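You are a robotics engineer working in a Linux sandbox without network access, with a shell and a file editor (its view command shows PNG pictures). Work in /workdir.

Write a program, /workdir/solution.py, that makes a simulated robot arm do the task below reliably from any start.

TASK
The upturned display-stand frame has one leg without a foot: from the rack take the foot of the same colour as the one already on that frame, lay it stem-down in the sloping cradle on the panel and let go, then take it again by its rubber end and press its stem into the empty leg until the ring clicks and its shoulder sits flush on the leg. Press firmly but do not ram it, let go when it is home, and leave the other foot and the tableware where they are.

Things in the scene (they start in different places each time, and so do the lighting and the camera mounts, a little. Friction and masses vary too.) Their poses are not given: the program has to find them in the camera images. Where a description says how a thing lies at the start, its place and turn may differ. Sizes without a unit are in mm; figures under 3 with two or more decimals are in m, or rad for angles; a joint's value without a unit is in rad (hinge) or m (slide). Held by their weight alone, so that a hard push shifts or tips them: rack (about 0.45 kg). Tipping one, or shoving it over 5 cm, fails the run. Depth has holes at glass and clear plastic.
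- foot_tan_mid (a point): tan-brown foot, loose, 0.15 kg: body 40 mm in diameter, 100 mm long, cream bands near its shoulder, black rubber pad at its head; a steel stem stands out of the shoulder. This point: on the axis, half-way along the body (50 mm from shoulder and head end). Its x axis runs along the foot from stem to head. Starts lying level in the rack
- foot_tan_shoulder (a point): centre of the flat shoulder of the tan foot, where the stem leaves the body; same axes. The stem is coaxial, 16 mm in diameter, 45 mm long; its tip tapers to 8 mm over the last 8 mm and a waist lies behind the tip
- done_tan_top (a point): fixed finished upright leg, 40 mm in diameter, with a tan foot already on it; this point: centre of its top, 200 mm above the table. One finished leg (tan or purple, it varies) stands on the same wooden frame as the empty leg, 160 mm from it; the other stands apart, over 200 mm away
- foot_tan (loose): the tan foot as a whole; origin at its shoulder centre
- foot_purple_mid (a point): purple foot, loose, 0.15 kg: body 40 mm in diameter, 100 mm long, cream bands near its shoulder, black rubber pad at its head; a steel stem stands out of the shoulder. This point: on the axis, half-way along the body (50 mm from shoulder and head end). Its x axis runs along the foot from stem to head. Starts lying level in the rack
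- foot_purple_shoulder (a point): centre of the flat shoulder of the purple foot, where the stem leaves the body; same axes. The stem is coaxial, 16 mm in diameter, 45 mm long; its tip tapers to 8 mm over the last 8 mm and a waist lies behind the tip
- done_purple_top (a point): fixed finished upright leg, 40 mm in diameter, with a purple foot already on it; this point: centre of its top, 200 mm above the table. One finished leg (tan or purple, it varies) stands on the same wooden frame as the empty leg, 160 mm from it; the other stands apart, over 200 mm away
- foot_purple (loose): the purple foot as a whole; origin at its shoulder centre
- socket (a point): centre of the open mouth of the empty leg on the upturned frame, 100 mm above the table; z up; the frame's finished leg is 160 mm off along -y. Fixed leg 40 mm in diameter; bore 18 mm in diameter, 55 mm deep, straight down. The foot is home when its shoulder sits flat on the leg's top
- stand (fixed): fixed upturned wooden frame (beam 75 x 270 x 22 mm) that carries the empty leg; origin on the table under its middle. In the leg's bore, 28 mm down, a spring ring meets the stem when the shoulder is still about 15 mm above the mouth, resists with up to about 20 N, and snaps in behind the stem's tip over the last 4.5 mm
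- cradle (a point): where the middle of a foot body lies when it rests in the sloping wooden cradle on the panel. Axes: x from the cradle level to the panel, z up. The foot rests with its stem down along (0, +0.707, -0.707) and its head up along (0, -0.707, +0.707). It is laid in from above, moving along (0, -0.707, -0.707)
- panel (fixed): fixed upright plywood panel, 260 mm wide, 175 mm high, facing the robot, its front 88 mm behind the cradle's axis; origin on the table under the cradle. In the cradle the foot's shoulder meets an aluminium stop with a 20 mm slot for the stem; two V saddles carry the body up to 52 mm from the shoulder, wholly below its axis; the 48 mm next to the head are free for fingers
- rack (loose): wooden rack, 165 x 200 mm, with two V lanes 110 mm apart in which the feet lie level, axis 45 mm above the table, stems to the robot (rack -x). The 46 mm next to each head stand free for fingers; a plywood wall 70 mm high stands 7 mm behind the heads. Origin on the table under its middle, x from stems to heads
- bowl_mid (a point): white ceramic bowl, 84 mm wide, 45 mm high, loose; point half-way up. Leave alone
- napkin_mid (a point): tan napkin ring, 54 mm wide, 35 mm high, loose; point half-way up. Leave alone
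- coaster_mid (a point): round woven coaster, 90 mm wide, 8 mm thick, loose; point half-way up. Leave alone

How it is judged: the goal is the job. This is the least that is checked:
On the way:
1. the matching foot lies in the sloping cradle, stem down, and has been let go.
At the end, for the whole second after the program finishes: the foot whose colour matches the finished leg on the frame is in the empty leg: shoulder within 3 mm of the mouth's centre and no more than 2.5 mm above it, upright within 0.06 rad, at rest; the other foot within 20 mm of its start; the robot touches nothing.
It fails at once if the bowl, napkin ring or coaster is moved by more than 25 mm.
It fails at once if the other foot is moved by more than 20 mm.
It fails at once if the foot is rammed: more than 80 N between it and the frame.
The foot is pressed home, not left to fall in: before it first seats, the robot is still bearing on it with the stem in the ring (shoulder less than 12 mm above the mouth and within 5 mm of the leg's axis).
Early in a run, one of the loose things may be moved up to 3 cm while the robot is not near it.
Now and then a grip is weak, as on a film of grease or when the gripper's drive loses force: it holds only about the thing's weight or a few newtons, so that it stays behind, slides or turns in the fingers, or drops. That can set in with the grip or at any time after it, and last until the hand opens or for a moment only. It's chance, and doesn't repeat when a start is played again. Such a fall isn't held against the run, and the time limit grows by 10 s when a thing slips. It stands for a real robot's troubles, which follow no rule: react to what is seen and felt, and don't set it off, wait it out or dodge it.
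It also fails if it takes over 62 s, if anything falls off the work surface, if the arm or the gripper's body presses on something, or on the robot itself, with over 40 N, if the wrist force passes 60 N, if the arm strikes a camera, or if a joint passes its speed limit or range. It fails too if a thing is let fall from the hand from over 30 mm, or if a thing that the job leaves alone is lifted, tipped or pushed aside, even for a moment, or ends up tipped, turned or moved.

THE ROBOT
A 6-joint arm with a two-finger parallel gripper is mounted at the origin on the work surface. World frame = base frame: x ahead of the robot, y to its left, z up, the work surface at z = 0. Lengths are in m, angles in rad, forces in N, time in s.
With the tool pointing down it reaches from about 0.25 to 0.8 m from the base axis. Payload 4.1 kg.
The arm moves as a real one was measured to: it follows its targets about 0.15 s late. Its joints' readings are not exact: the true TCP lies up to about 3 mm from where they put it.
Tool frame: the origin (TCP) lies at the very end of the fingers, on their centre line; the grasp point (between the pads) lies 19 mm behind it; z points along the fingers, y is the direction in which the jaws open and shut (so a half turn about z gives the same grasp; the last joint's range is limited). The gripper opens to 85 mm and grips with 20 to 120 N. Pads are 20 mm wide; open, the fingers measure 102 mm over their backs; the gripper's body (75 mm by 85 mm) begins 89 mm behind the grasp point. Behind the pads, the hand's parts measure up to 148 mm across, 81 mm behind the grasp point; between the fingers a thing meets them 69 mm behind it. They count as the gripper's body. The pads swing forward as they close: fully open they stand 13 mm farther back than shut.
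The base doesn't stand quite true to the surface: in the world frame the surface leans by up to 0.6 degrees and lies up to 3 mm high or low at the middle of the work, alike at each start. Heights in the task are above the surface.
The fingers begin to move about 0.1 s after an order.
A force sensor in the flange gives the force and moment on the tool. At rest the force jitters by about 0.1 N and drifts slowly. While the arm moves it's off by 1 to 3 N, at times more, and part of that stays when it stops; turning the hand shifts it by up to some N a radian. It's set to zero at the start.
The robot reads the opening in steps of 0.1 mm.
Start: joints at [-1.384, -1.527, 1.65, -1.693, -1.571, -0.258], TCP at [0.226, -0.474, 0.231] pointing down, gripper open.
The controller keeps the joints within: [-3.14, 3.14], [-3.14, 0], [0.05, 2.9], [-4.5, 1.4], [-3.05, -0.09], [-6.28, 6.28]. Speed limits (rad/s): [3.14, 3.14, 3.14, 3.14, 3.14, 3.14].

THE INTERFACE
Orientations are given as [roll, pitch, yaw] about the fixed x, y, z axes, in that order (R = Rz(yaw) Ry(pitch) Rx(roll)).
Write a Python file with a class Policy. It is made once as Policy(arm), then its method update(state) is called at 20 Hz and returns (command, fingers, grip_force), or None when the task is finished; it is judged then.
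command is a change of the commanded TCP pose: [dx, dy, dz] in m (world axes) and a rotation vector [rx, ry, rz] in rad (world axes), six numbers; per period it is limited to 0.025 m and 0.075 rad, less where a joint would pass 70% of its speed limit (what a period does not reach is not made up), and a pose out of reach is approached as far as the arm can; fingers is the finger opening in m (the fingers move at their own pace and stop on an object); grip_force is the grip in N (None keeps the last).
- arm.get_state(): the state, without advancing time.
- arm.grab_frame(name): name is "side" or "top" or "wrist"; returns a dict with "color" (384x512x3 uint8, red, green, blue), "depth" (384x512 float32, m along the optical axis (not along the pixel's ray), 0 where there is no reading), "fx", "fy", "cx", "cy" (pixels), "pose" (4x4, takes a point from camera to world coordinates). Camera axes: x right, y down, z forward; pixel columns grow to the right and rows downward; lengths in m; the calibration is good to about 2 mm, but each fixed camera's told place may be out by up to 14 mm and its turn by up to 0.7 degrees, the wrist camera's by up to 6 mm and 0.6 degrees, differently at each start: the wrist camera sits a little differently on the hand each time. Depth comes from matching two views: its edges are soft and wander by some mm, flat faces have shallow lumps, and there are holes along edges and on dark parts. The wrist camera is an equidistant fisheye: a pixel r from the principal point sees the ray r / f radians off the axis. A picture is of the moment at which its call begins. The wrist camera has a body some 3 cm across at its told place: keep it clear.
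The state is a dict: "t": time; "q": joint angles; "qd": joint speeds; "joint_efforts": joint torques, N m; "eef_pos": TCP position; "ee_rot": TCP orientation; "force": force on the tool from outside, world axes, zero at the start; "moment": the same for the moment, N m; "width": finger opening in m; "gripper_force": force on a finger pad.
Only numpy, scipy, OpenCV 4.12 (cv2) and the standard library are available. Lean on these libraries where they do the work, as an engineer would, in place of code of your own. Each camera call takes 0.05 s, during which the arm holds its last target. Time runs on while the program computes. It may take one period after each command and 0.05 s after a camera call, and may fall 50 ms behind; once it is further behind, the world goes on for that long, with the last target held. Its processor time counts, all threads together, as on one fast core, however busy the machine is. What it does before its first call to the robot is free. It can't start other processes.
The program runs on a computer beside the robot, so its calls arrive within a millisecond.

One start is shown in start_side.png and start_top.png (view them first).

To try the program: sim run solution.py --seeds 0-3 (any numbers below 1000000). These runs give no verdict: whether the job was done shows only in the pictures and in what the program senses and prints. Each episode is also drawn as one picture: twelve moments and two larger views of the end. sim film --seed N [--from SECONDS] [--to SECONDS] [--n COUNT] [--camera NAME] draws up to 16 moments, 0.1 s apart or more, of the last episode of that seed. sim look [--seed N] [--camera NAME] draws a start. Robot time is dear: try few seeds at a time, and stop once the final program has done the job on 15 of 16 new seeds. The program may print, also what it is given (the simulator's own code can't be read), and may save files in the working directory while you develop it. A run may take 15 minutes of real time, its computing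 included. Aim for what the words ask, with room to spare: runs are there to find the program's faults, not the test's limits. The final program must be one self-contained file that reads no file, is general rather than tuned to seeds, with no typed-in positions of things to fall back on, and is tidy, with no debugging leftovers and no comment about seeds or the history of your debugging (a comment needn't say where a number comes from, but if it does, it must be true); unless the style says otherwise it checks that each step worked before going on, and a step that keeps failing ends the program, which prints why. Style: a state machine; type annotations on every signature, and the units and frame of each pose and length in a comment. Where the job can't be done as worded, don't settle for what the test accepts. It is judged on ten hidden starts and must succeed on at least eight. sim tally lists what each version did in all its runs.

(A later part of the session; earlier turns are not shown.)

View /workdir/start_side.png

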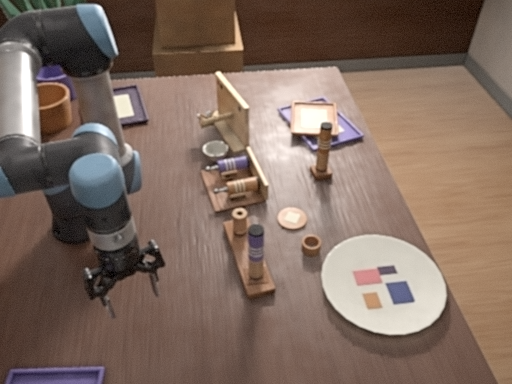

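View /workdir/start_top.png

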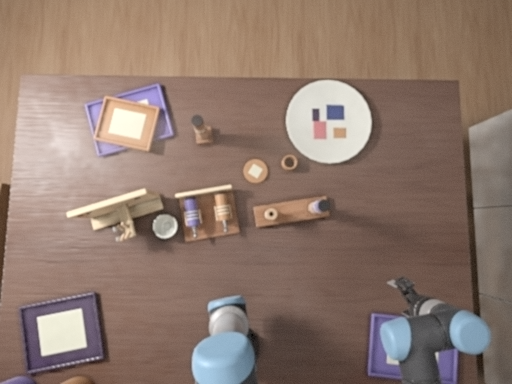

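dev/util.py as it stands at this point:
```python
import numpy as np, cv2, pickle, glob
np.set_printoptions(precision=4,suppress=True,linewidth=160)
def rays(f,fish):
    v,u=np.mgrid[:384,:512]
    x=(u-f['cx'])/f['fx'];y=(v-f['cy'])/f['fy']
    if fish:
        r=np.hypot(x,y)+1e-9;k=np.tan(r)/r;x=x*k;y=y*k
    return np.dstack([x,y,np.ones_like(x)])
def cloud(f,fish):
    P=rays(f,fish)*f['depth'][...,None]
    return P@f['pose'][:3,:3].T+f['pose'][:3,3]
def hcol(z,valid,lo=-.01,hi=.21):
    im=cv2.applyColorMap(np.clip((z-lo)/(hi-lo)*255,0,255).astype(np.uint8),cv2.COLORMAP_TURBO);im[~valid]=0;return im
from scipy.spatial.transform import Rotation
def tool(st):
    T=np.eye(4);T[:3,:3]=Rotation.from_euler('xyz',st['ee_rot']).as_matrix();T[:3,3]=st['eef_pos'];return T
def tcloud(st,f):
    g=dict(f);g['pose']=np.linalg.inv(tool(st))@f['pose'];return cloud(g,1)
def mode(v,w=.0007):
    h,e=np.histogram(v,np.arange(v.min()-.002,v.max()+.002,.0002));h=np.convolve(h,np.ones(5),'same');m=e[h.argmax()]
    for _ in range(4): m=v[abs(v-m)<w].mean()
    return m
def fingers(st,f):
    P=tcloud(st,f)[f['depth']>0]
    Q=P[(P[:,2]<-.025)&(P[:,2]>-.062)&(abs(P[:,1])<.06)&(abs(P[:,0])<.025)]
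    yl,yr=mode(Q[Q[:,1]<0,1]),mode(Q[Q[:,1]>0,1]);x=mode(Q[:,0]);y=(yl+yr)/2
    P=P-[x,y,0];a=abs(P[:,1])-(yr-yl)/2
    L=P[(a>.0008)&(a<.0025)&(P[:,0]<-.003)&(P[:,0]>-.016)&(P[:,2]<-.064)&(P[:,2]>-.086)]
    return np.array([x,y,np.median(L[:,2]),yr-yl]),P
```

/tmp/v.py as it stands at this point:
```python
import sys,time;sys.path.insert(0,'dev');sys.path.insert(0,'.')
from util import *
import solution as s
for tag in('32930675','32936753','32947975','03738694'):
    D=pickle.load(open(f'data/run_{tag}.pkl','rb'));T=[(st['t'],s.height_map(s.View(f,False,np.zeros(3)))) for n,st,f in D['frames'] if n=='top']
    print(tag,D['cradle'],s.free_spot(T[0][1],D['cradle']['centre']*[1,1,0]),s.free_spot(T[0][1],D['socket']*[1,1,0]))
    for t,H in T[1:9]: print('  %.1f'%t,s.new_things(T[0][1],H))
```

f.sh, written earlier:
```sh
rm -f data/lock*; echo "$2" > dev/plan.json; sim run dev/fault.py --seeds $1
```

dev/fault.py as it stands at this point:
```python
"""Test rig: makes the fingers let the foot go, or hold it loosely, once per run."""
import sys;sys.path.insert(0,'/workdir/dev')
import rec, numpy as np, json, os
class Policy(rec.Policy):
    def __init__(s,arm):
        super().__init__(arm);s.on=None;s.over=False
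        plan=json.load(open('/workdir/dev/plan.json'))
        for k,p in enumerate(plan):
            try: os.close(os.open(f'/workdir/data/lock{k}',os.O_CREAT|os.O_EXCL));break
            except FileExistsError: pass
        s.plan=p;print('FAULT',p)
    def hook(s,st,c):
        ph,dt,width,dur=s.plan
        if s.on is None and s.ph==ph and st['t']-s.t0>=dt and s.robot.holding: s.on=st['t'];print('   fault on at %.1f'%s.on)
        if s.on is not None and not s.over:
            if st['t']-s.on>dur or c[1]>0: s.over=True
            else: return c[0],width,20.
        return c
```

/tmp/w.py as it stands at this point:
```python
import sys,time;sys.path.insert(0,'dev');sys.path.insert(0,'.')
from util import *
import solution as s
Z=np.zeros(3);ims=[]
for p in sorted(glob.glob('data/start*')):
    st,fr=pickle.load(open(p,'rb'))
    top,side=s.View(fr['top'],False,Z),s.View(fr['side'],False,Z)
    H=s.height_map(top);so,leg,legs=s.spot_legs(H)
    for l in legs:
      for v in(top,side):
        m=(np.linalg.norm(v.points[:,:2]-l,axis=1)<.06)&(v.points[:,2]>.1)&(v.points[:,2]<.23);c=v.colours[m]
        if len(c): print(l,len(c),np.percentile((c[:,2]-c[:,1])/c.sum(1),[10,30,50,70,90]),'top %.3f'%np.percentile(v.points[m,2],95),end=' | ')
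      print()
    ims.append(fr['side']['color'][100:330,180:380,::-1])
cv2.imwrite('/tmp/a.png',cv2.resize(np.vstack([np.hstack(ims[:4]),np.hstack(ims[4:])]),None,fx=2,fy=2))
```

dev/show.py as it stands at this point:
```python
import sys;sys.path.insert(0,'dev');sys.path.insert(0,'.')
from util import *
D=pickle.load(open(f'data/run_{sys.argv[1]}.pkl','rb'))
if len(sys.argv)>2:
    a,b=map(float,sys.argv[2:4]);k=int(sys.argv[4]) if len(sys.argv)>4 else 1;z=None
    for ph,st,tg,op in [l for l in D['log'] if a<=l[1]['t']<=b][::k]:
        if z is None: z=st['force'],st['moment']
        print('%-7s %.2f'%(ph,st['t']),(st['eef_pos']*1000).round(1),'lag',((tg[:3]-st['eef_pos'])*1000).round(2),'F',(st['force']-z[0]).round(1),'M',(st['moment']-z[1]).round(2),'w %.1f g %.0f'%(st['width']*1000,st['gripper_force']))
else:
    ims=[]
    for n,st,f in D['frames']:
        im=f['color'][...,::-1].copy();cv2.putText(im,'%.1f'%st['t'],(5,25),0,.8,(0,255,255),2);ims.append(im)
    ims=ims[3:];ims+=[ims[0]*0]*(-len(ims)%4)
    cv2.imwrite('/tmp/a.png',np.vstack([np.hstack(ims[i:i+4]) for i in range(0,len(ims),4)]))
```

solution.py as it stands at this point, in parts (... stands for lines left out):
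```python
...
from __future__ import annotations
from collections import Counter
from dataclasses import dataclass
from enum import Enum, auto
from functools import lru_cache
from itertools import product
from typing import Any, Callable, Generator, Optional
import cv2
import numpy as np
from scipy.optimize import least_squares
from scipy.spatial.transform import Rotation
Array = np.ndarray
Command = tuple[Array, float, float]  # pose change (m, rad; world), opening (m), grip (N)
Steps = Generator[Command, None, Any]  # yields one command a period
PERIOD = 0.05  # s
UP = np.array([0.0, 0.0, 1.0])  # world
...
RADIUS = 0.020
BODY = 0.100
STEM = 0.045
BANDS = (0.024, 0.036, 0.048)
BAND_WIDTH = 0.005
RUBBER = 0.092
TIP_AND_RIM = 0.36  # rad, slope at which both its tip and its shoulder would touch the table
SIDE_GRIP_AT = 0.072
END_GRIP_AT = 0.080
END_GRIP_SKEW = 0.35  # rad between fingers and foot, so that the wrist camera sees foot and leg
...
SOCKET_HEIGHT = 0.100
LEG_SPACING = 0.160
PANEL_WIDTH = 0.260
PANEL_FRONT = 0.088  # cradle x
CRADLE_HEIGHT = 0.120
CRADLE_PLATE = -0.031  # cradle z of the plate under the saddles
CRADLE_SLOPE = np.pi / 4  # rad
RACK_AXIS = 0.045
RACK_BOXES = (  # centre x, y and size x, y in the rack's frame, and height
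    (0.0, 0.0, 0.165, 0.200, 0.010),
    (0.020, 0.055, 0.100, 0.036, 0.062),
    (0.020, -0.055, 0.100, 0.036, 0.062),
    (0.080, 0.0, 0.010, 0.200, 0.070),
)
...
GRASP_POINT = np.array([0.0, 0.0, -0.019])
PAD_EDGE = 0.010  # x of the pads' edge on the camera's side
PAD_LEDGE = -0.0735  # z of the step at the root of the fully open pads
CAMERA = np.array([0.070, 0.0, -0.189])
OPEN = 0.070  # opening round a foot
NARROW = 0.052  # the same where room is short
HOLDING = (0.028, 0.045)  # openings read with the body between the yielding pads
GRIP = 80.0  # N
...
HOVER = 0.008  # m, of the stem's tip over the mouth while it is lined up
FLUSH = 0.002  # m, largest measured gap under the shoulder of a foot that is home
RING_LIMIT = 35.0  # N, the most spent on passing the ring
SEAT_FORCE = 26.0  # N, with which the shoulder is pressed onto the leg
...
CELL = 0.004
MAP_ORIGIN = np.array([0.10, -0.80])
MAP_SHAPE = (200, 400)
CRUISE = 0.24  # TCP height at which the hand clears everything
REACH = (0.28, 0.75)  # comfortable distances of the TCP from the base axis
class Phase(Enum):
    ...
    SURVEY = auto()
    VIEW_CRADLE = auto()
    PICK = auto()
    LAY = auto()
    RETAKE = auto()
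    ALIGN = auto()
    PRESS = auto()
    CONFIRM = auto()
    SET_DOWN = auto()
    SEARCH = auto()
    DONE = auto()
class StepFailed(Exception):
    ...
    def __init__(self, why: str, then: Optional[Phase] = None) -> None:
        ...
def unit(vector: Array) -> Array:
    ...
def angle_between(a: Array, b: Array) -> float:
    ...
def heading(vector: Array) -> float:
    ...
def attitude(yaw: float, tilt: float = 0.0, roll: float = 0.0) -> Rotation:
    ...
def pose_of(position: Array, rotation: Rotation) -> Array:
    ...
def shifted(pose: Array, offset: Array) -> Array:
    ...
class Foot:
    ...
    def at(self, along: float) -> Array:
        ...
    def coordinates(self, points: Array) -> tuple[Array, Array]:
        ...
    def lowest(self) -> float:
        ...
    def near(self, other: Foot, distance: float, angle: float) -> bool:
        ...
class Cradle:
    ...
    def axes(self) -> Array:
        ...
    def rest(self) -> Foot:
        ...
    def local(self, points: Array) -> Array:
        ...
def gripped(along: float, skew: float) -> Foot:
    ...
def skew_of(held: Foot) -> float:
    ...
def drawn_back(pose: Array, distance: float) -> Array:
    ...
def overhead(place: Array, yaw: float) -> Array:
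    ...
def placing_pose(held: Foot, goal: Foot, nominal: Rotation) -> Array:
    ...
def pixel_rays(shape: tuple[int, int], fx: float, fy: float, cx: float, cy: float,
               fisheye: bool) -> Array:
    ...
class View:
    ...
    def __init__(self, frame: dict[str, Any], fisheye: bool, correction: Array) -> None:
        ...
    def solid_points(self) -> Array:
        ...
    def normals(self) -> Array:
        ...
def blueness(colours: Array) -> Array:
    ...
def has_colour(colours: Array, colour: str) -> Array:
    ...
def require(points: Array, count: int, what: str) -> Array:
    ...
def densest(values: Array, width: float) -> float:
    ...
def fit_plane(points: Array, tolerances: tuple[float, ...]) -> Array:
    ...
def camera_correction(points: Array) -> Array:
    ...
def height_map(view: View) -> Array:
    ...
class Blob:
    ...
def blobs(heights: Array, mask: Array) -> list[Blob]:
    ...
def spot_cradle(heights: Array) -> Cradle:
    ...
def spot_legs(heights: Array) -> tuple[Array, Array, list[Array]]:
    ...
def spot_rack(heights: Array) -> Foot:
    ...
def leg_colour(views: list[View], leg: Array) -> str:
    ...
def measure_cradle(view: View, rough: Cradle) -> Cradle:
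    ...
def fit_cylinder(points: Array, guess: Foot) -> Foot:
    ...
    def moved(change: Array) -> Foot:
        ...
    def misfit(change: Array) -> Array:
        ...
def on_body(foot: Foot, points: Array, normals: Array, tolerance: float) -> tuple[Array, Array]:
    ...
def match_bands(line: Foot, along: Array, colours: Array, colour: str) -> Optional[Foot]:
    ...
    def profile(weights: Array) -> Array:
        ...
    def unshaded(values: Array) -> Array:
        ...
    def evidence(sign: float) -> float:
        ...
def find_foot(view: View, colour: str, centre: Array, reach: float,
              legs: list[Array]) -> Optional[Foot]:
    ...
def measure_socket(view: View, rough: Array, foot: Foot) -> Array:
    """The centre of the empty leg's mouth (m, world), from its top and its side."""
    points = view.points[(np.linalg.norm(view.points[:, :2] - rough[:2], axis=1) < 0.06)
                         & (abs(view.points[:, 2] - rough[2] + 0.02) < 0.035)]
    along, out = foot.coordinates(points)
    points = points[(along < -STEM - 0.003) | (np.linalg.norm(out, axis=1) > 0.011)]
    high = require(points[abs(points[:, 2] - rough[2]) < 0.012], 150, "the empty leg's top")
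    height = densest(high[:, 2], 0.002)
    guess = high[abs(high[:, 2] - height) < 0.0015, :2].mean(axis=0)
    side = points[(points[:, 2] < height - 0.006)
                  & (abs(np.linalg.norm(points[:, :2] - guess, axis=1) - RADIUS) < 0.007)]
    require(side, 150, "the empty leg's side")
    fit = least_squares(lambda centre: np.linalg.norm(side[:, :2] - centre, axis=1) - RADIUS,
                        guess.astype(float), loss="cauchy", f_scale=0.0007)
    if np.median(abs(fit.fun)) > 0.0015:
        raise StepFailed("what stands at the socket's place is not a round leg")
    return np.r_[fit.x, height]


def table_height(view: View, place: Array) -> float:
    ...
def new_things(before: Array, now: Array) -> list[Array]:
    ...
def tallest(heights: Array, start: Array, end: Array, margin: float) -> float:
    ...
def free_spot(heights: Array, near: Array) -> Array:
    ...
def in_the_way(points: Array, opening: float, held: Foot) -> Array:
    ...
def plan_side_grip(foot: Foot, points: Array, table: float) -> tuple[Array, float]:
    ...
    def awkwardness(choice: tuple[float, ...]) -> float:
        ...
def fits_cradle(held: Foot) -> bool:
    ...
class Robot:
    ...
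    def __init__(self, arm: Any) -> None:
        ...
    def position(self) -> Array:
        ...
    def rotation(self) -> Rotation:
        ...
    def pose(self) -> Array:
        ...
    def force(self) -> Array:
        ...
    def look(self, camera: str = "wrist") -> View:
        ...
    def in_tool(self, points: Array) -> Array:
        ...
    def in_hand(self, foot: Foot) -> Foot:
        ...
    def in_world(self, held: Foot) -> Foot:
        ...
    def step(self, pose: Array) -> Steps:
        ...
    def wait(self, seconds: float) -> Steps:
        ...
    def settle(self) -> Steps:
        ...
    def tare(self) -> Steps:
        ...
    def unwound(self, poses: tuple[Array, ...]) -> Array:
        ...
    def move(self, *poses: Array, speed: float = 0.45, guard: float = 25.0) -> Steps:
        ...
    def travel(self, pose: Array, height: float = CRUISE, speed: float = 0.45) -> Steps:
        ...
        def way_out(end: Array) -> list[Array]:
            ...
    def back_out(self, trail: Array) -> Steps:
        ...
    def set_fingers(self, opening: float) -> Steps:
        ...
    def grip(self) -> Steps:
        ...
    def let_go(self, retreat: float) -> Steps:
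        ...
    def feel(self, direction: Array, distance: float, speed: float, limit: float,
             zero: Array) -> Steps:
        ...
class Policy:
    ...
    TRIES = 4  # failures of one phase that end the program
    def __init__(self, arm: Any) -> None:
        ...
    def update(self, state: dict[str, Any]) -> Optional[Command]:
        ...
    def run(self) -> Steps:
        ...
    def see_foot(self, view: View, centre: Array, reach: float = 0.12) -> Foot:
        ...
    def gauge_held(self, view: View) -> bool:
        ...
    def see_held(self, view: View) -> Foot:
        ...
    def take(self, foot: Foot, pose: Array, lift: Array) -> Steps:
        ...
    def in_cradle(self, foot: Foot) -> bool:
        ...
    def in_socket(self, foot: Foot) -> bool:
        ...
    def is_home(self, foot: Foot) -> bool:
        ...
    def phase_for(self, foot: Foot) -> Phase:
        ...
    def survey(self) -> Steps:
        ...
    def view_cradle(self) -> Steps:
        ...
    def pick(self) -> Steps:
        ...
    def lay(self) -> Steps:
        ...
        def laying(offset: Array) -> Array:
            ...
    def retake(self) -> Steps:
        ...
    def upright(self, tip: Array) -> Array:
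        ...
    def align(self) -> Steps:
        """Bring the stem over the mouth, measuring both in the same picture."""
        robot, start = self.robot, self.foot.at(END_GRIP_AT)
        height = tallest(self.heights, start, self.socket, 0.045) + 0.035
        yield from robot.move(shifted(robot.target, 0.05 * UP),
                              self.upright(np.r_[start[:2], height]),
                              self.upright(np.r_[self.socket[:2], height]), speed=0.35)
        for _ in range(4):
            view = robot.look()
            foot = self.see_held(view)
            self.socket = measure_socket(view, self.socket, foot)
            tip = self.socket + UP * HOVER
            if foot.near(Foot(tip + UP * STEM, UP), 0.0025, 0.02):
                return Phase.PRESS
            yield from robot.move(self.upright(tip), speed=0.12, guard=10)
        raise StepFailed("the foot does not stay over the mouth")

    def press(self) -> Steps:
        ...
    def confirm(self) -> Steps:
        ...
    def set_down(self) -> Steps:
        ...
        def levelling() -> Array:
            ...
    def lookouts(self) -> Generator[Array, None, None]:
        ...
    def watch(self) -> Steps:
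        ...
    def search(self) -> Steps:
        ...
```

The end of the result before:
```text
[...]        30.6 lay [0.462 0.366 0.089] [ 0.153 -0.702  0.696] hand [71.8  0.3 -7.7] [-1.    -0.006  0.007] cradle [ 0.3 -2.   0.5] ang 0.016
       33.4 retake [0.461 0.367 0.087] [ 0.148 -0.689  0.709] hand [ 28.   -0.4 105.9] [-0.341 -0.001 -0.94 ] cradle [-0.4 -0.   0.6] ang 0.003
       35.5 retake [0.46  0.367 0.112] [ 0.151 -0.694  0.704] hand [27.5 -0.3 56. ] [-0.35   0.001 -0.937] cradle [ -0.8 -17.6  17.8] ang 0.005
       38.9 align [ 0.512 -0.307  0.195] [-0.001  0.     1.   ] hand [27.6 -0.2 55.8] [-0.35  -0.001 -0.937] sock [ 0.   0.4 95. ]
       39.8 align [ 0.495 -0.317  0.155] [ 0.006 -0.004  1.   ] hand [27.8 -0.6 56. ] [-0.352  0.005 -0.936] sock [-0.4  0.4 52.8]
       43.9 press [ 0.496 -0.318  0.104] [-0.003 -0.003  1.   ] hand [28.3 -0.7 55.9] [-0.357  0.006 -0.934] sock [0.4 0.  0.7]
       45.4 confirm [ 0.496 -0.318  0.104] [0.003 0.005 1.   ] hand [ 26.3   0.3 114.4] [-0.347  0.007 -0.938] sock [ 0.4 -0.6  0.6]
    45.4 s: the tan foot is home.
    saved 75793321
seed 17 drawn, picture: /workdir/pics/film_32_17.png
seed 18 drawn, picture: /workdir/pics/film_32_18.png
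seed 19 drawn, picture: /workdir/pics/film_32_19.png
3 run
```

```bash
cd /workdir; python3 dev/show.py 75793321 17.7 18.8; echo; python3 dev/show.py 92439785 8.9 9.6; echo; python3 dev/show.py 03787982 22.7 27.2 3; python3 - <<'E'
import sys;sys.path.insert(0,'dev')
from util import *
D=pickle.load(open('data/run_75793321.pkl','rb'));print([(round(l[1]['t'],2),round(l[1]['gripper_force'],2)) for l in D['log'] if 17.9<l[1]['t']<18.8])
E
```

```text
pick    17.73 [551.4 201.   14.6] lag [ 0.    0.02 -0.03] F [0. 0. 0.] M [0. 0. 0.] w 52.0 g 0
pick    17.78 [551.4 201.   14.5] lag [-0.    0.01 -0.01] F [ 0.1  0.1 -0.2] M [ 0.01 -0.01  0.  ] w 46.1 g 0
pick    17.83 [551.4 201.   14.5] lag [-0.01 -0.03 -0.01] F [-4.  -1.5 14.9] M [0.73 0.93 0.28] w 38.8 g 15
pick    17.88 [552.1 201.2  15.4] lag [-0.69 -0.22 -0.87] F [-0.7  0.6  9.1] M [0.66 0.13 0.05] w 34.1 g 82
pick    17.93 [552.1 201.2  15.4] lag [-0.73 -0.42 -0.08] F [-0.7  0.7 10.1] M [0.82 0.12 0.07] w 34.1 g 82
pick    17.98 [552.1 201.2  15.4] lag [-0.86 -1.15  2.83] F [-0.4  0.6  9.5] M [0.81 0.06 0.05] w 34.1 g 82
pick    18.03 [552.  201.1  15.4] lag [-0.95 -2.29  7.81] F [1.5 1.  4.3] M [ 0.52 -0.4  -0.06] w 34.1 g 81
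pick    18.08 [551.5 200.7  15.8] lag [-0.73 -3.42 13.28] F [ 0.4  0.5 -2.3] M [-0.09  0.03 -0.  ] w 36.4 g 51
pick    18.13 [551.1 200.2  17.4] lag [-0.51 -4.16 16.78] F [ 0.6  0.5 -2.5] M [-0.07 -0.01 -0.  ] w 39.0 g 11
pick    18.18 [550.9 199.3  20.7] lag [-0.48 -4.13 16.72] F [ 0.7  0.3 -1.8] M [-0.06  0.02 -0.  ] w 39.6 g 5
pick    18.23 [550.8 198.3  25.1] lag [-0.45 -3.36 13.52] F [-0.1  0.1 -1. ] M [ 0.01 -0.02  0.01] w 39.2 g 1
pick    18.28 [550.9 197.2  29.7] lag [-0.49 -2.31  9.09] F [-0.4  0.4  1.6] M [ 0.11 -0.01 -0.01] w 36.4 g 3
pick    18.33 [551.  196.3  33.5] lag [-0.6  -1.46  5.24] F [-0.1  0.7  5.5] M [ 0.37 -0.06 -0.  ] w 32.0 g 5
search  18.38 [551.2 195.7  36.3] lag [-0.8  -0.87  2.44] F [0.1 0.3 7.9] M [ 0.53 -0.1  -0.  ] w 27.5 g 6
search  18.43 [551.3 195.4  38. ] lag [-0.87 -0.51  0.79] F [ 0.2 -0.4  8.9] M [ 0.55 -0.1  -0.01] w 24.2 g 6
search  18.48 [551.3 195.2  38.8] lag [-0.88 -0.32 -0.07] F [ 0.  -0.3  8.9] M [ 0.56 -0.12 -0.01] w 22.3 g 6
search  18.53 [550.8 195.   38.8] lag [-0.4  -0.12 -0.04] F [-0.4  0.1 -0.5] M [-0.01  0.03  0.  ] w 28.3 g 0
search  18.58 [550.5 194.9  38.7] lag [-0.1  -0.05  0.09] F [ 0.1  0.2 -0.6] M [0.01 0.01 0.01] w 35.6 g 0
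search  18.63 [550.4 194.9  38.7] lag [-0.06 -0.02  0.06] F [-0.   0.  -0.5] M [-0.  0.  0.] w 43.2 g 0
search  18.68 [550.4 194.9  38.7] lag [-0.04 -0.02  0.04] F [-0.   0.3 -0.5] M [-0. -0.  0.] w 50.6 g 0
search  18.73 [550.4 194.9  38.7] lag [-0.02 -0.01  0.03] F [ 0.2  0.2 -0.5] M [-0.01 -0.   -0.  ] w 52.0 g 0
search  18.78 [550.4 194.9  38.7] lag [-0.03 -0.11  0.4 ] F [ 0.1  0.4 -0.4] M [-0.    0.    0.01] w 52.0 g 0

lay     8.93 [522.6  11.3  53.4] lag [ 0.05 -0.01  0.64] F [0. 0. 0.] M [0. 0. 0.] w 35.4 g 81
lay     9.03 [522.6  11.3  53.6] lag [ 0.06 -0.01  2.03] F [-0.   0.2  0.4] M [-0.02  0.05  0.  ] w 35.4 g 77
lay     9.07 [522.5  11.3  53.6] lag [ 0.12 -0.01  5.78] F [0.  0.5 0.8] M [-0.    0.07  0.  ] w 38.6 g 18
lay     9.12 [522.5  11.4  54.1] lag [ 0.15 -0.13 12.35] F [-0.3  0.9  0.7] M [ 0.26  0.22 -0.06] w 34.3 g 88
lay     9.18 [522.4  11.4  55.3] lag [ 0.25 -0.1  21.64] F [ 0.2 -0.  -0.6] M [-0.01 -0.01 -0.  ] w 34.3 g 87
lay     9.22 [522.3  11.4  58.1] lag [ 0.34 -0.09 32.48] F [ 0.1  0.3 -1.4] M [ 0.   -0.    0.01] w 34.3 g 87
lay     9.28 [522.2  11.4  63.3] lag [ 0.41 -0.08 43.28] F [-0.6 -0.3 -1.8] M [-0. -0.  0.] w 34.3 g 87
lay     9.32 [522.3  11.4  71.2] lag [ 0.36 -0.07 52.49] F [-0.7 -0.9 -1.6] M [ 0.01 -0.   -0.  ] w 34.3 g 87
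lay     9.38 [522.4  11.3  82. ] lag [ 0.2  -0.02 59.19] F [-1.   0.5 -1.1] M [ 0. -0.  0.] w 34.3 g 87
lay     9.43 [522.7  11.3  95.3] lag [-0.07  0.03 63.41] F [-1.1  0.1 -0.5] M [-0.   -0.    0.01] w 34.3 g 87
lay     9.47 [523.   11.2 110.4] lag [-0.36  0.15 65.68] F [-0.2 -0.8 -0. ] M [-0.01 -0.01  0.  ] w 34.3 g 87
lay     9.53 [523.3  11.2 126.6] lag [-0.66  0.58 66.19] F [-0.2 -0.5  0.6] M [-0. -0. -0.] w 34.3 g 87
lay     9.57 [523.4  11.1 143.5] lag [-0.93  1.73 64.53] F [ 0.  -0.6  1.1] M [-0.01 -0.    0.  ] w 34.3 g 87

press   22.75 [ 526.  -153.7  220.8] lag [-0.    0.43 -0.02] F [0. 0. 0.] M [0. 0. 0.] w 36.8 g 56
press   22.90 [ 525.9 -153.3  220.6] lag [ 0.07  0.05 -1.08] F [-0.  -0.   0.2] M [ 0.03  0.02 -0.01] w 36.8 g 56
press   23.05 [ 525.9 -153.3  219.7] lag [ 0.05 -0.04 -3.98] F [-0.7  0.3  0.1] M [ 0.01  0.01 -0.01] w 36.8 g 56
press   23.20 [ 525.9 -153.2  216.5] lag [ 0.08 -0.06 -4.55] F [-0.1  0.6 -0.1] M [ 0.02  0.01 -0.  ] w 36.8 g 56
press   23.35 [ 525.9 -153.2  212.8] lag [ 0.09 -0.06 -4.62] F [-0.3  0.5 -0.6] M [ 0.02  0.01 -0.01] w 36.8 g 56
press   23.50 [ 525.9 -153.2  209.1] lag [ 0.09 -0.06 -4.64] F [0.2 0.4 0.2] M [ 0.02  0.01 -0.01] w 36.8 g 56
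press   23.65 [ 525.9 -153.2  205.4] lag [ 0.09 -0.06 -4.63] F [-0.2  0.5 -0. ] M [ 0.03  0.   -0.01] w 36.8 g 56
press   23.80 [ 525.9 -153.2  201.6] lag [ 0.09 -0.07 -4.65] F [0.2 0.6 0.1] M [ 0.02  0.01 -0.01] w 36.8 g 56
press   23.95 [ 525.9 -153.2  197.9] lag [ 0.09 -0.07 -4.64] F [-0.2  0.   0.3] M [ 0.02  0.02 -0.  ] w 36.8 g 56
press   24.10 [ 525.9 -153.2  194.1] lag [ 0.09 -0.08 -4.65] F [0.1 0.1 0. ] M [ 0.01  0.01 -0.  ] w 36.8 g 56
press   24.25 [ 525.9 -153.2  190.4] lag [ 0.09 -0.07 -3.65] F [-0.4  0.7 -0.3] M [ 0.02  0.01 -0.01] w 36.8 g 56
press   24.40 [ 525.8 -153.2  187.2] lag [ 0.13 -0.07 -2.28] F [-0.3  0.6 -0.2] M [ 0.03  0.01 -0.  ] w 36.8 g 56
press   24.55 [ 525.8 -153.2  185.3] lag [ 0.11 -0.07 -2.14] F [ 0.  0. -0.] M [ 0.01  0.01 -0.01] w 36.8 g 56
press   24.70 [ 525.9 -153.2  183.5] lag [ 0.09 -0.08 -2.14] F [-0.3  0.4 -0.2] M [ 0.09  0.01 -0.01] w 36.8 g 55
press   24.85 [ 526.1 -153.4  182.1] lag [-0.1   0.13 -2.61] F [-1.   0.6  5.9] M [-0.47  0.17 -0.05] w 36.8 g 56
press   25.00 [ 526.1 -153.5  180.6] lag [-0.2   0.2  -2.84] F [-0.4  0.7  7.3] M [-0.6   0.14 -0.05] w 36.8 g 56
press   25.15 [ 526.2 -153.5  178.9] lag [-0.24  0.25 -2.97] F [-0.6  0.5  7.5] M [-0.66  0.13 -0.07] w 36.8 g 56
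press   25.30 [ 526.2 -153.5  177. ] lag [-0.2   0.2  -2.84] F [-0.   0.5  4.9] M [-0.5  -0.02 -0.02] w 36.8 g 55
press   25.45 [ 525.9 -153.3  174.7] lag [ 0.01  0.01 -2.35] F [-0.2  0.   1. ] M [-0.17 -0.03 -0.  ] w 36.8 g 55
press   25.60 [ 525.9 -153.3  172.8] lag [ 0.01  0.01 -2.31] F [-0.   0.3  1.3] M [-0.16 -0.05 -0.  ] w 36.8 g 55
press   25.75 [ 525.8 -153.2  170.8] lag [ 0.13 -0.08 -1.56] F [-0.7  3.   4.7] M [ 0.24 -0.12  0.06] w 36.8 g 52
press   25.90 [ 526.2 -153.4  170.1] lag [-0.22  0.08 -1.62] F [-1.7  2.2  8. ] M [-0.28  0.38 -0.09] w 36.8 g 53
press   26.05 [ 526.2 -153.4  169.3] lag [-0.22  0.13 -1.59] F [-1.6  1.8  8.3] M [-0.38  0.37 -0.09] w 36.8 g 54
press   26.20 [ 526.2 -153.4  168.6] lag [-0.23  0.14 -1.6 ] F [-1.4  1.7  8.6] M [-0.4   0.37 -0.09] w 36.8 g 55
press   26.35 [ 526.2 -153.4  167.9] lag [-0.24  0.15 -1.63] F [-0.9  1.6  8.7] M [-0.45  0.38 -0.09] w 36.8 g 56
press   26.50 [ 526.2 -153.4  167.1] lag [-0.24  0.16 -1.63] F [-1.   1.9  8.9] M [-0.46  0.37 -0.09] w 36.8 g 57
press   26.65 [ 526.2 -153.5  166.4] lag [-0.25  0.17 -1.66] F [-1.   1.7  8.8] M [-0.48  0.38 -0.09] w 36.8 g 58
press   26.80 [ 526.2 -153.5  165.6] lag [-0.26  0.19 -1.66] F [-1.7  2.   9. ] M [-0.5  0.4 -0.1] w 36.8 g 59
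press   26.95 [ 526.2 -153.5  164.9] lag [-0.25  0.19 -1.68] F [-1.4  1.6  8.8] M [-0.46  0.41 -0.09] w 36.9 g 56
press   27.10 [ 526.2 -153.4  164.1] lag [-0.23  0.17 -0.91] F [-1.6  1.2  8.6] M [-0.48  0.35 -0.09] w 37.1 g 56
[(17.93, 81.6), (17.98, 81.59), (18.03, 81.23), (18.08, 50.99), (18.13, 11.12), (18.18, 4.73), (18.23, 1.2), (18.28, 2.64), (18.33, 4.97), (18.38, 5.95), (18.43, 6.07), (18.48, 5.99), (18.53, 0.0), (18.58, 0.0), (18.63, 0.0), (18.68, 0.0), (18.73, 0.0), (18.78, 0.0)]
```

```bash
cd /workdir; python3 - <<'E'
t=open('solution.py').read()
def rep(a,b):
    global t
    assert t.count(a)==1,a
    t=t.replace(a,b)
a=t.index("    guess = high[");b=t.index("    if np.median(abs(fit.fun))")
t=t[:a]+'''    centre = high[abs(high[:, 2] - height) < 0.0015, :2].mean(axis=0).astype(float)
    below = points[points[:, 2] < height - 0.006, :2]
    for tolerance in (0.012, 0.004):
        side = require(below[abs(np.linalg.norm(below - centre, axis=1) - RADIUS) < tolerance], 100,
                       "the empty leg's side")
        fit = least_squares(lambda at: np.linalg.norm(side - at, axis=1) - RADIUS, centre,
                            loss="cauchy", f_scale=tolerance / 6)
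        centre = fit.x
'''+t[b:]
rep("np.r_[fit.x, height]","np.r_[centre, height]")
rep("self.upright(np.r_[self.socket[:2], height]), speed=0.35)","self.upright(np.r_[past, height]), speed=0.35)")
rep("""self.socket, 0.045) + 0.035
""","""self.socket, 0.045) + 0.035
        towards_camera = np.array([np.cos(self.socket_yaw), np.sin(self.socket_yaw)])
        past = self.socket[:2] - 0.012 * towards_camera  # so that the foot does not hide the leg
""")
open('solution.py','w').write(t)
t=open('dev/fault.py').read()
t=t.replace("ph,dt,width,dur=s.plan","""ph,dt,width,dur=s.plan[:4]
        if 'setdown' in s.plan and s.on is not None and not hasattr(s,'did') and st['t']>s.on+.2:
            s.did=1;orig=rec.S.fits_cradle
            def once(h): rec.S.fits_cradle=orig;return False
            rec.S.fits_cradle=once
        if 'off' in s.plan and not hasattr(s,'off') and s.socket is not None and s.ph=='view_cradle':
            s.off=1;s.socket+=[.012,.025,0];s.cradle.centre+=[.01,.01,0]""")
open('dev/fault.py','w').write(t)
E
cat > dev/sv.py <<'E'
import sys,pickle,time;sys.path.insert(0,'/workdir')
import numpy as np, solution as S
class Policy:
    def __init__(s,arm): s.arm=arm
    def update(s,st):
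        pickle.dump((st,{n:s.arm.grab_frame(n) for n in ('top','side','wrist')}),open(f'/workdir/data/start_{time.time_ns()}.pkl','wb'))
E
sim run dev/sv.py --seeds 100-131 | tail -1
cat > /tmp/v.py <<'E'
import sys,time;sys.path.insert(0,'dev');sys.path.insert(0,'.')
from util import *
import solution as s
Z=np.zeros(3);ims=[]
for p in sorted(glob.glob('data/start*'))[8:]:
    st,fr=pickle.load(open(p,'rb'));T=tool(st)
    top,side=s.View(fr['top'],False,Z),s.View(fr['side'],False,Z)
    H=s.height_map(top);im=hcol(H,H>-1)
    try:
        so,leg,legs=s.spot_legs(H);c=s.spot_cradle(H);r=s.spot_rack(H)
        col=np.vstack([v.colours[(np.linalg.norm(v.points[:,:2]-leg,axis=1)<.06)&(abs(v.points[:,2]-.155)<.04)] for v in(top,side)])
        e=[b for b in s.blobs(H,H>.14) if b.length>.15 and b.height<.22]
        print((s.camera_correction((s.View(fr['wrist'],True,Z).points-T[:3,3])@T[:3,:3])*1e3).round(1),c.centre[:2].round(2),'%.2f'%c.yaw,['%.3f %.3f'%(b.length,b.height) for b in e],so.round(2),'%.3f'%np.linalg.norm(so-leg),len(legs),r.shoulder[:2].round(2),'%.3f'%np.median(s.blueness(col)),s.free_spot(H,c.centre)[:2].round(2))
        for q in(so,leg,c.centre[:2],r.at(.05)[:2]): cv2.circle(im,tuple(((q-s.MAP_ORIGIN)/s.CELL).astype(int)[::-1].tolist()),3,(255,255,255),-1)
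    except s.StepFailed as e: print('FAIL',e)
    ims.append(im[::-1,::-1][:170,40:370])
cv2.imwrite('/tmp/a.png',np.vstack([np.hstack(ims[i:i+4]) for i in range(0,32,4)]))
E
python3 /tmp/v.py
sh dev/f.sh 20-22 '[["lay",0.9,0.0398,99,"setdown"],["lay",0.9,0.0398,0.9,"setdown","off"],["align",0.55,0.0398,0.5]]'
```

View /tmp/a.png

```text
32 run
[ 3.2 -0.5  2.5] [0.48 0.39] 0.31 ['0.272 0.176'] [ 0.53 -0.29] 0.159 2 [ 0.44 -0.05] -0.072 [0.49 0.21]
[4.4 0.6 1.6] [0.46 0.21] 0.32 ['0.259 0.176'] [ 0.51 -0.3 ] 0.157 3 [ 0.42 -0.04] -0.073 [0.15 0.29]
[ 2.9 -2.6  0.8] [0.51 0.35] 0.16 ['0.263 0.175'] [ 0.49 -0.21] 0.161 2 [0.48 0.1 ] -0.076 [0.2  0.39]
[-2.1  0.7 -4.4] [0.53 0.28] 0.23 ['0.261 0.175'] [ 0.43 -0.15] 0.161 2 [0.43 0.1 ] -0.064 [0.22 0.23]
[3.6 1.6 2.1] [0.49 0.36] 0.20 ['0.266 0.177'] [ 0.52 -0.31] 0.154 3 [ 0.44 -0.05] 0.035 [0.2  0.39]
[ 0.1 -0.7  3.5] [0.51 0.25] -0.00 ['0.256 0.176'] [ 0.51 -0.33] 0.158 2 [ 0.45 -0.06] 0.005 [0.32 0.03]
[-0.4 -5.2  1.4] [0.59 0.27] 0.06 ['0.268 0.176'] [ 0.58 -0.23] 0.161 3 [ 0.52 -0.03] -0.071 [0.32 0.14]
[ 0.7 -1.5 -1. ] [0.43 0.29] 0.34 ['0.259 0.175'] [ 0.49 -0.25] 0.158 2 [ 0.42 -0.02] 0.023 [0.22 0.19]
[ 4.4  0.7 -2. ] [0.54 0.22] 0.30 ['0.258 0.175'] [ 0.51 -0.33] 0.160 2 [ 0.42 -0.1 ] -0.072 [0.19 0.37]
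[-1.3 -5.4  2. ] [0.46 0.23] 0.02 ['0.264 0.175'] [ 0.52 -0.27] 0.153 2 [ 0.47 -0.06] -0.082 [0.32 0.  ]
[ 3.5 -0.   4.1] [0.52 0.42] 0.25 ['0.262 0.174'] [ 0.5  -0.24] 0.155 3 [0.4  0.03] 0.030 [0.44 0.3 ]
[ 2.4 -1.   1.4] [0.48 0.23] 0.37 ['0.257 0.176'] [ 0.45 -0.34] 0.161 2 [ 0.43 -0.07] -0.078 [0.16 0.31]
[-0.3 -3.4  2.2] [0.45 0.37] 0.01 ['0.260 0.175'] [ 0.44 -0.18] 0.159 2 [0.44 0.07] 0.019 [0.13 0.26]
[ 2.3  0.  -2.2] [0.53 0.36] 0.12 ['0.262 0.175'] [ 0.47 -0.37] 0.158 2 [ 0.42 -0.11] 0.020 [0.24 0.37]
[-4.6 -0.5  1.1] [0.57 0.38] 0.03 ['0.260 0.176'] [ 0.44 -0.26] 0.158 2 [ 0.44 -0.  ] 0.028 [0.25 0.4 ]
[-1.8  0.4 -5.4] [0.54 0.22] -0.01 ['0.256 0.176'] [ 0.5  -0.31] 0.158 2 [ 0.45 -0.08] -0.073 [0.27 0.42]
[-4.6  3.1 -0.1] [0.53 0.34] -0.01 ['0.264 0.175'] [ 0.37 -0.32] 0.157 2 [ 0.42 -0.06] 0.019 [0.2  0.39]
[-1.5 -0.  -4.9] [0.46 0.41] 0.17 ['0.267 0.176'] [ 0.6  -0.17] 0.164 2 [0.49 0.13] -0.062 [0.2  0.39]
[-0.3  2.2 -1.1] [0.51 0.34] 0.10 ['0.258 0.176'] [ 0.51 -0.24] 0.159 2 [ 0.43 -0.02] -0.079 [0.26 0.18]
[ 6.5 -1.3  3.1] [0.5  0.27] 0.29 ['0.263 0.175'] [ 0.59 -0.26] 0.159 2 [ 0.47 -0.01] -0.078 [0.32 0.03]
[-0.2  2.9 -1.1] [0.58 0.27] 0.24 ['0.259 0.175'] [ 0.51 -0.28] 0.157 4 [ 0.44 -0.01] 0.014 [0.32 0.5 ]
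[-2.8 -3.7  3.1] [0.56 0.24] 0.25 ['0.254 0.175'] [ 0.46 -0.2 ] 0.156 2 [0.44 0.06] -0.076 [0.25 0.4 ]
[ 2.  -1.1 -2.6] [0.53 0.39] 0.33 ['0.267 0.175'] [ 0.49 -0.26] 0.158 2 [ 0.41 -0.01] 0.020 [0.24 0.16]
[1.3 0.7 3.7] [0.56 0.29] 0.02 ['0.256 0.177'] [ 0.52 -0.26] 0.162 2 [0.47 0.01] 0.024 [0.32 0.5 ]
[ 4.1 -0.3 -1.1] [0.48 0.3 ] 0.13 ['0.262 0.174'] [ 0.58 -0.17] 0.162 2 [0.55 0.05] -0.063 [0.24 0.21]
[ 0.4 -2.1  1.2] [0.52 0.32] 0.03 ['0.260 0.174'] [ 0.55 -0.2 ] 0.159 2 [0.44 0.07] -0.074 [0.22 0.19]
[1.7 2.3 0.2] [0.47 0.37] 0.20 ['0.260 0.175'] [ 0.43 -0.24] 0.160 2 [ 0.44 -0.01] -0.074 [0.19 0.37]
[ 2.3  1.8 -1.6] [0.5  0.36] 0.28 ['0.262 0.175'] [ 0.4  -0.23] 0.162 2 [0.45 0.04] 0.021 [0.26 0.18]
[-3.4 -3.2  0.8] [0.46 0.41] 0.02 ['0.256 0.175'] [ 0.55 -0.18] 0.157 2 [0.5  0.09] -0.061 [0.24 0.37]
[ 2.7  2.6 -0.8] [0.5  0.38] 0.33 ['0.263 0.175'] [ 0.44 -0.26] 0.155 2 [0.41 0.02] 0.027 [0.13 0.26]
[-1.9  2.2 -0.5] [0.56 0.24] 0.16 ['0.264 0.177'] [ 0.52 -0.31] 0.163 2 [ 0.46 -0.08] -0.079 [0.31 0.06]
[ 3.8 -5.   0.6] [0.5 0.3] 0.07 ['0.264 0.175'] [ 0.46 -0.22] 0.159 3 [0.43 0.05] 0.018 [0.19 0.37]
seed 20: ran (46.51 s, 0.91 s of it while the program computed)
  peaks (forces smoothed over 0.04 s; joint_speed as a share of its limit): {'wrist_N': 26.99, 'joint_speed': 0.57}
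  printed:
    FAULT ['lay', 0.9, 0.0398, 99, 'setdown']
       5.4 pick [0.425 0.007 0.049] [ 0.992  0.128 -0.005] hand [ 50.3 -47.9 190.8] [-1.     0.029  0.005] 
       6.9 pick [0.424 0.008 0.049] [ 0.992  0.124 -0.002] hand [72.9  1.1 31.7] [-1.    -0.004 -0.002] 
       9.0 pick [0.423 0.008 0.072] [ 0.993  0.122 -0.003] hand [ 72.3   0.4 -17.9] [-1.    -0.006 -0.002] 
       fault on at 9.9
       10.1 !! grip force fell to 7.5
       11.9 lay [0.545 0.189 0.179] [-0.055  0.239  0.97 ] hand [41.1 -0.3 55. ] [-0.51   0.003 -0.86 ] cradle [ -0.2 -93.3  54.7] ang 1.033
    11.9 s, LAY: the foot is held too badly for the cradle
    saved 95645448
       22.4 pick [0.205 0.213 0.025] [ 0.838 -0.545  0.006] hand [ -7.7  -0.4 214.8] [-1.    -0.006 -0.006] 
       24.0 pick [0.204 0.214 0.024] [ 0.842 -0.54   0.006] hand [73.6  0.2 37.9] [-1.     0.006  0.   ] 
       26.2 pick [0.203 0.214 0.048] [ 0.841 -0.541  0.006] hand [ 73.   -0.3 -12. ] [-1.     0.004 -0.   ] 
       28.4 lay [0.527 0.26  0.209] [ 0.178 -0.685  0.707] hand [ 72.6  -0.2 -11.9] [-1.     0.003  0.   ] cradle [ -0.2 -86.9  84.7] ang 0.001
       29.5 lay [0.521 0.281 0.11 ] [ 0.178 -0.685  0.707] hand [ 72.9  -0.2 -12. ] [-1.     0.003  0.001] cradle [-0.1 -1.8 30.1] ang 0.001
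       31.1 lay [0.527 0.262 0.091] [ 0.177 -0.688  0.704] hand [ 72.8  -0.1 -12.3] [-1.     0.003  0.005] cradle [ 0.5 -2.2  2.4] ang 0.004
       33.9 retake [0.526 0.262 0.087] [ 0.186 -0.676  0.713] hand [ 28.2  -0.5 107.1] [-0.335  0.01  -0.942] cradle [-0.   1.1  0.7] ang 0.013
       36.0 retake [0.526 0.263 0.111] [ 0.184 -0.676  0.714] hand [27.9  0.1 57. ] [-0.343 -0.002 -0.939] cradle [ -0.1 -15.4  18.2] ang 0.012
       38.7 align [ 0.447 -0.19   0.193] [-0.007 -0.005  1.   ] hand [28.1  0.6 56.4] [-0.347 -0.01  -0.938] sock [  0.7 -11.4  93. ]
       39.6 align [ 0.446 -0.167  0.158] [0.004 0.001 1.   ] hand [27.9  0.5 56.2] [-0.346 -0.007 -0.938] sock [-0.2 -0.2 53.4]
       43.7 press [ 0.447 -0.166  0.105] [-0.004 -0.002  1.   ] hand [28.3  0.4 56. ] [-0.35  -0.007 -0.937] sock [1.1 0.4 0.4]
       45.1 confirm [ 0.447 -0.166  0.105] [0.014 0.012 1.   ] hand [ 27.3   1.  114.8] [-0.335  0.008 -0.942] sock [0.8 0.4 0.3]
    45.1 s: the purple foot is home.
    saved 95645448
seed 21: ran (58.08 s, 0.53 s of it while the program computed)
  peaks (forces smoothed over 0.04 s; joint_speed as a share of its limit): {'wrist_N': 28.87, 'joint_speed': 0.58}
  printed:
    FAULT ['lay', 0.9, 0.0398, 0.9, 'setdown', 'off']
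       5.2 pick [0.513 0.124 0.049] [ 0.997  0.075 -0.009] hand [ 68.4  47.1 191.4] [-1.    -0.024  0.009] 
       6.6 pick [0.514 0.124 0.048] [ 0.997  0.073 -0.008] hand [71.3 -0.2 31.4] [-1.    -0.002 -0.002] 
       8.7 pick [0.514 0.124 0.072] [ 0.997  0.078 -0.01 ] hand [ 72.2   0.  -18. ] [-1.     0.002  0.001] 
       fault on at 9.6
       9.8 !! grip force fell to 7.3
    11.6 s, LAY: the foot has turned out of sight in the hand
    saved 95695489
       21.3 pick [0.299 0.134 0.024] [ 0.553 -0.833  0.004] hand [ -8.4   2.  215.9] [-1.    -0.014 -0.005] 
       22.9 pick [0.297 0.133 0.024] [ 0.558 -0.83  -0.002] hand [72.5 -1.5 37.1] [-1.     0.006  0.006] 
       25.2 pick [0.297 0.133 0.048] [ 0.56  -0.828  0.   ] hand [ 71.9  -0.5 -12.2] [-1.     0.009  0.004] 
    25.2 s, LAY: the foot is held too badly for the cradle
    saved 95695489
       32.3 pick [0.345 0.066 0.024] [ 0.109 -0.994 -0.004] hand [ 81.   -0.  215.4] [-1.     0.009  0.004] 
       33.7 pick [0.345 0.067 0.024] [ 0.106 -0.994  0.001] hand [72.7 -0.2 37.5] [-1.    -0.003 -0.005] 
       35.9 pick [0.345 0.066 0.047] [ 0.107 -0.994  0.005] hand [ 71.8   0.2 -11.3] [-1.    -0.001 -0.009] 
       38.2 lay [0.454 0.37  0.21 ] [ 0.14  -0.695  0.705] hand [ 72.1   0.3 -11.4] [-1.    -0.001 -0.007] cradle [ -0.1 -86.5  84.6] ang 0.002
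       39.3 lay [0.45  0.39  0.111] [ 0.141 -0.691  0.709] hand [ 72.2   0.1 -11.3] [-1.     0.002 -0.009] cradle [-0.1 -2.  30. ] ang 0.004
       41.0 lay [0.454 0.37  0.091] [ 0.142 -0.705  0.695] hand [ 71.6  -0.  -12.5] [-1.     0.003  0.007] cradle [-0.4 -2.5  0.2] ang 0.017
       43.8 retake [0.453 0.371 0.088] [ 0.136 -0.688  0.713] hand [ 27.2  -0.9 107. ] [-0.336 -0.001 -0.942] cradle [-1.   0.7 -0.3] ang 0.008
       45.9 retake [0.453 0.372 0.112] [ 0.134 -0.69   0.711] hand [27.9  0.2 57. ] [-0.345 -0.003 -0.938] cradle [ -0.9 -15.8  17.1] ang 0.007
       49.7 align [ 0.615 -0.118  0.195] [-0.001 -0.     1.   ] hand [27.8  0.1 56.8] [-0.344 -0.001 -0.939] sock [ 9.1  8.  94.6]
       50.9 align [ 0.581 -0.159  0.155] [ 0.003 -0.003  1.   ] hand [28.   0.4 57.1] [-0.344 -0.005 -0.939] sock [-0.2  0.4 52.6]
       55.2 press [ 0.581 -0.16   0.102] [0.003 0.005 1.   ] hand [28.4  0.4 56.7] [-0.351 -0.005 -0.936] sock [ 0.2 -0.3 -0.2]
       56.7 confirm [ 0.58  -0.159  0.103] [ 0.005 -0.009  1.   ] hand [ 26.5   0.7 115.2] [-0.343 -0.015 -0.939] sock [-0.   0.8 -0. ]
    56.7 s: the purple foot is home.
    saved 95695489
seed 22: ran (30.17 s, 0.33 s of it while the program computed)
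  peaks (forces smoothed over 0.04 s; joint_speed as a share of its limit): {'wrist_N': 28.8, 'joint_speed': 0.55}
  printed:
    FAULT ['align', 0.55, 0.0398, 0.5]
       5.2 pick [0.48  0.114 0.049] [ 0.994  0.109 -0.012] hand [ 52.1  58.9 191.4] [-1.     0.01   0.012] 
       6.8 pick [0.482 0.113 0.049] [ 0.992  0.123 -0.012] hand [70.6 -0.8 30.8] [-1.     0.014 -0.   ] 
       8.4 !! grip force fell to 24.0
       8.9 pick [0.482 0.113 0.066] [0.991 0.12  0.06 ] hand [ 71.4  -0.7 -11. ] [-0.997  0.011 -0.072] 
       11.7 lay [0.545 0.363 0.21 ] [ 0.128 -0.695  0.708] hand [ 71.1  -0.7 -11. ] [-0.997  0.013 -0.074] cradle [ -0.  -87.   84.7] ang 0.003
       12.7 lay [0.541 0.384 0.112] [ 0.124 -0.696  0.707] hand [ 70.9  -0.7 -11. ] [-0.997  0.012 -0.073] cradle [-0.1 -2.4 30.1] ang 0.001
       14.4 lay [0.544 0.364 0.09 ] [ 0.126 -0.705  0.698] hand [ 71.4  -0.7 -11.9] [-0.998  0.011 -0.061] cradle [-0.1 -1.5  0. ] ang 0.013
       17.2 retake [0.544 0.365 0.088] [ 0.125 -0.696  0.708] hand [ 27.7  -0.6 106.9] [-0.343 -0.001 -0.939] cradle [-0.7  0.8 -0.1] ang 0.001
       19.3 retake [0.544 0.366 0.112] [ 0.127 -0.698  0.705] hand [27.7 -0.  56.9] [-0.346  0.001 -0.938] cradle [ -0.6 -16.   17.1] ang 0.003
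       fault on at 19.9
       20.0 !! grip force fell to 6.6
       22.3 align [ 0.508 -0.22   0.19 ] [-0.003 -0.     1.   ] hand [27.6  0.1 56.6] [-0.346 -0.001 -0.938] sock [  1.  -11.6  89.9]
       23.2 align [ 0.51  -0.202  0.157] [ 0.002 -0.001  1.   ] hand [27.6  0.2 56.1] [-0.347 -0.    -0.938] sock [ 0.   0.  53.6]
       27.3 press [ 0.512 -0.203  0.104] [-0.004 -0.005  1.   ] hand [28.3  0.1 56.3] [-0.354 -0.001 -0.935] sock [0.5 0.2 0. ]
       28.8 confirm [ 0.512 -0.202  0.104] [0.008 0.002 1.   ] hand [ 26.9   1.  113.9] [-0.346  0.008 -0.938] sock [0.5 0.6 0.6]
    28.8 s: the tan foot is home.
    saved 95696471
seed 20 drawn, picture: /workdir/pics/film_67_20.png
seed 21 drawn, picture: /workdir/pics/film_67_21.png
seed 22 drawn, picture: /workdir/pics/film_67_22.png
3 run
```

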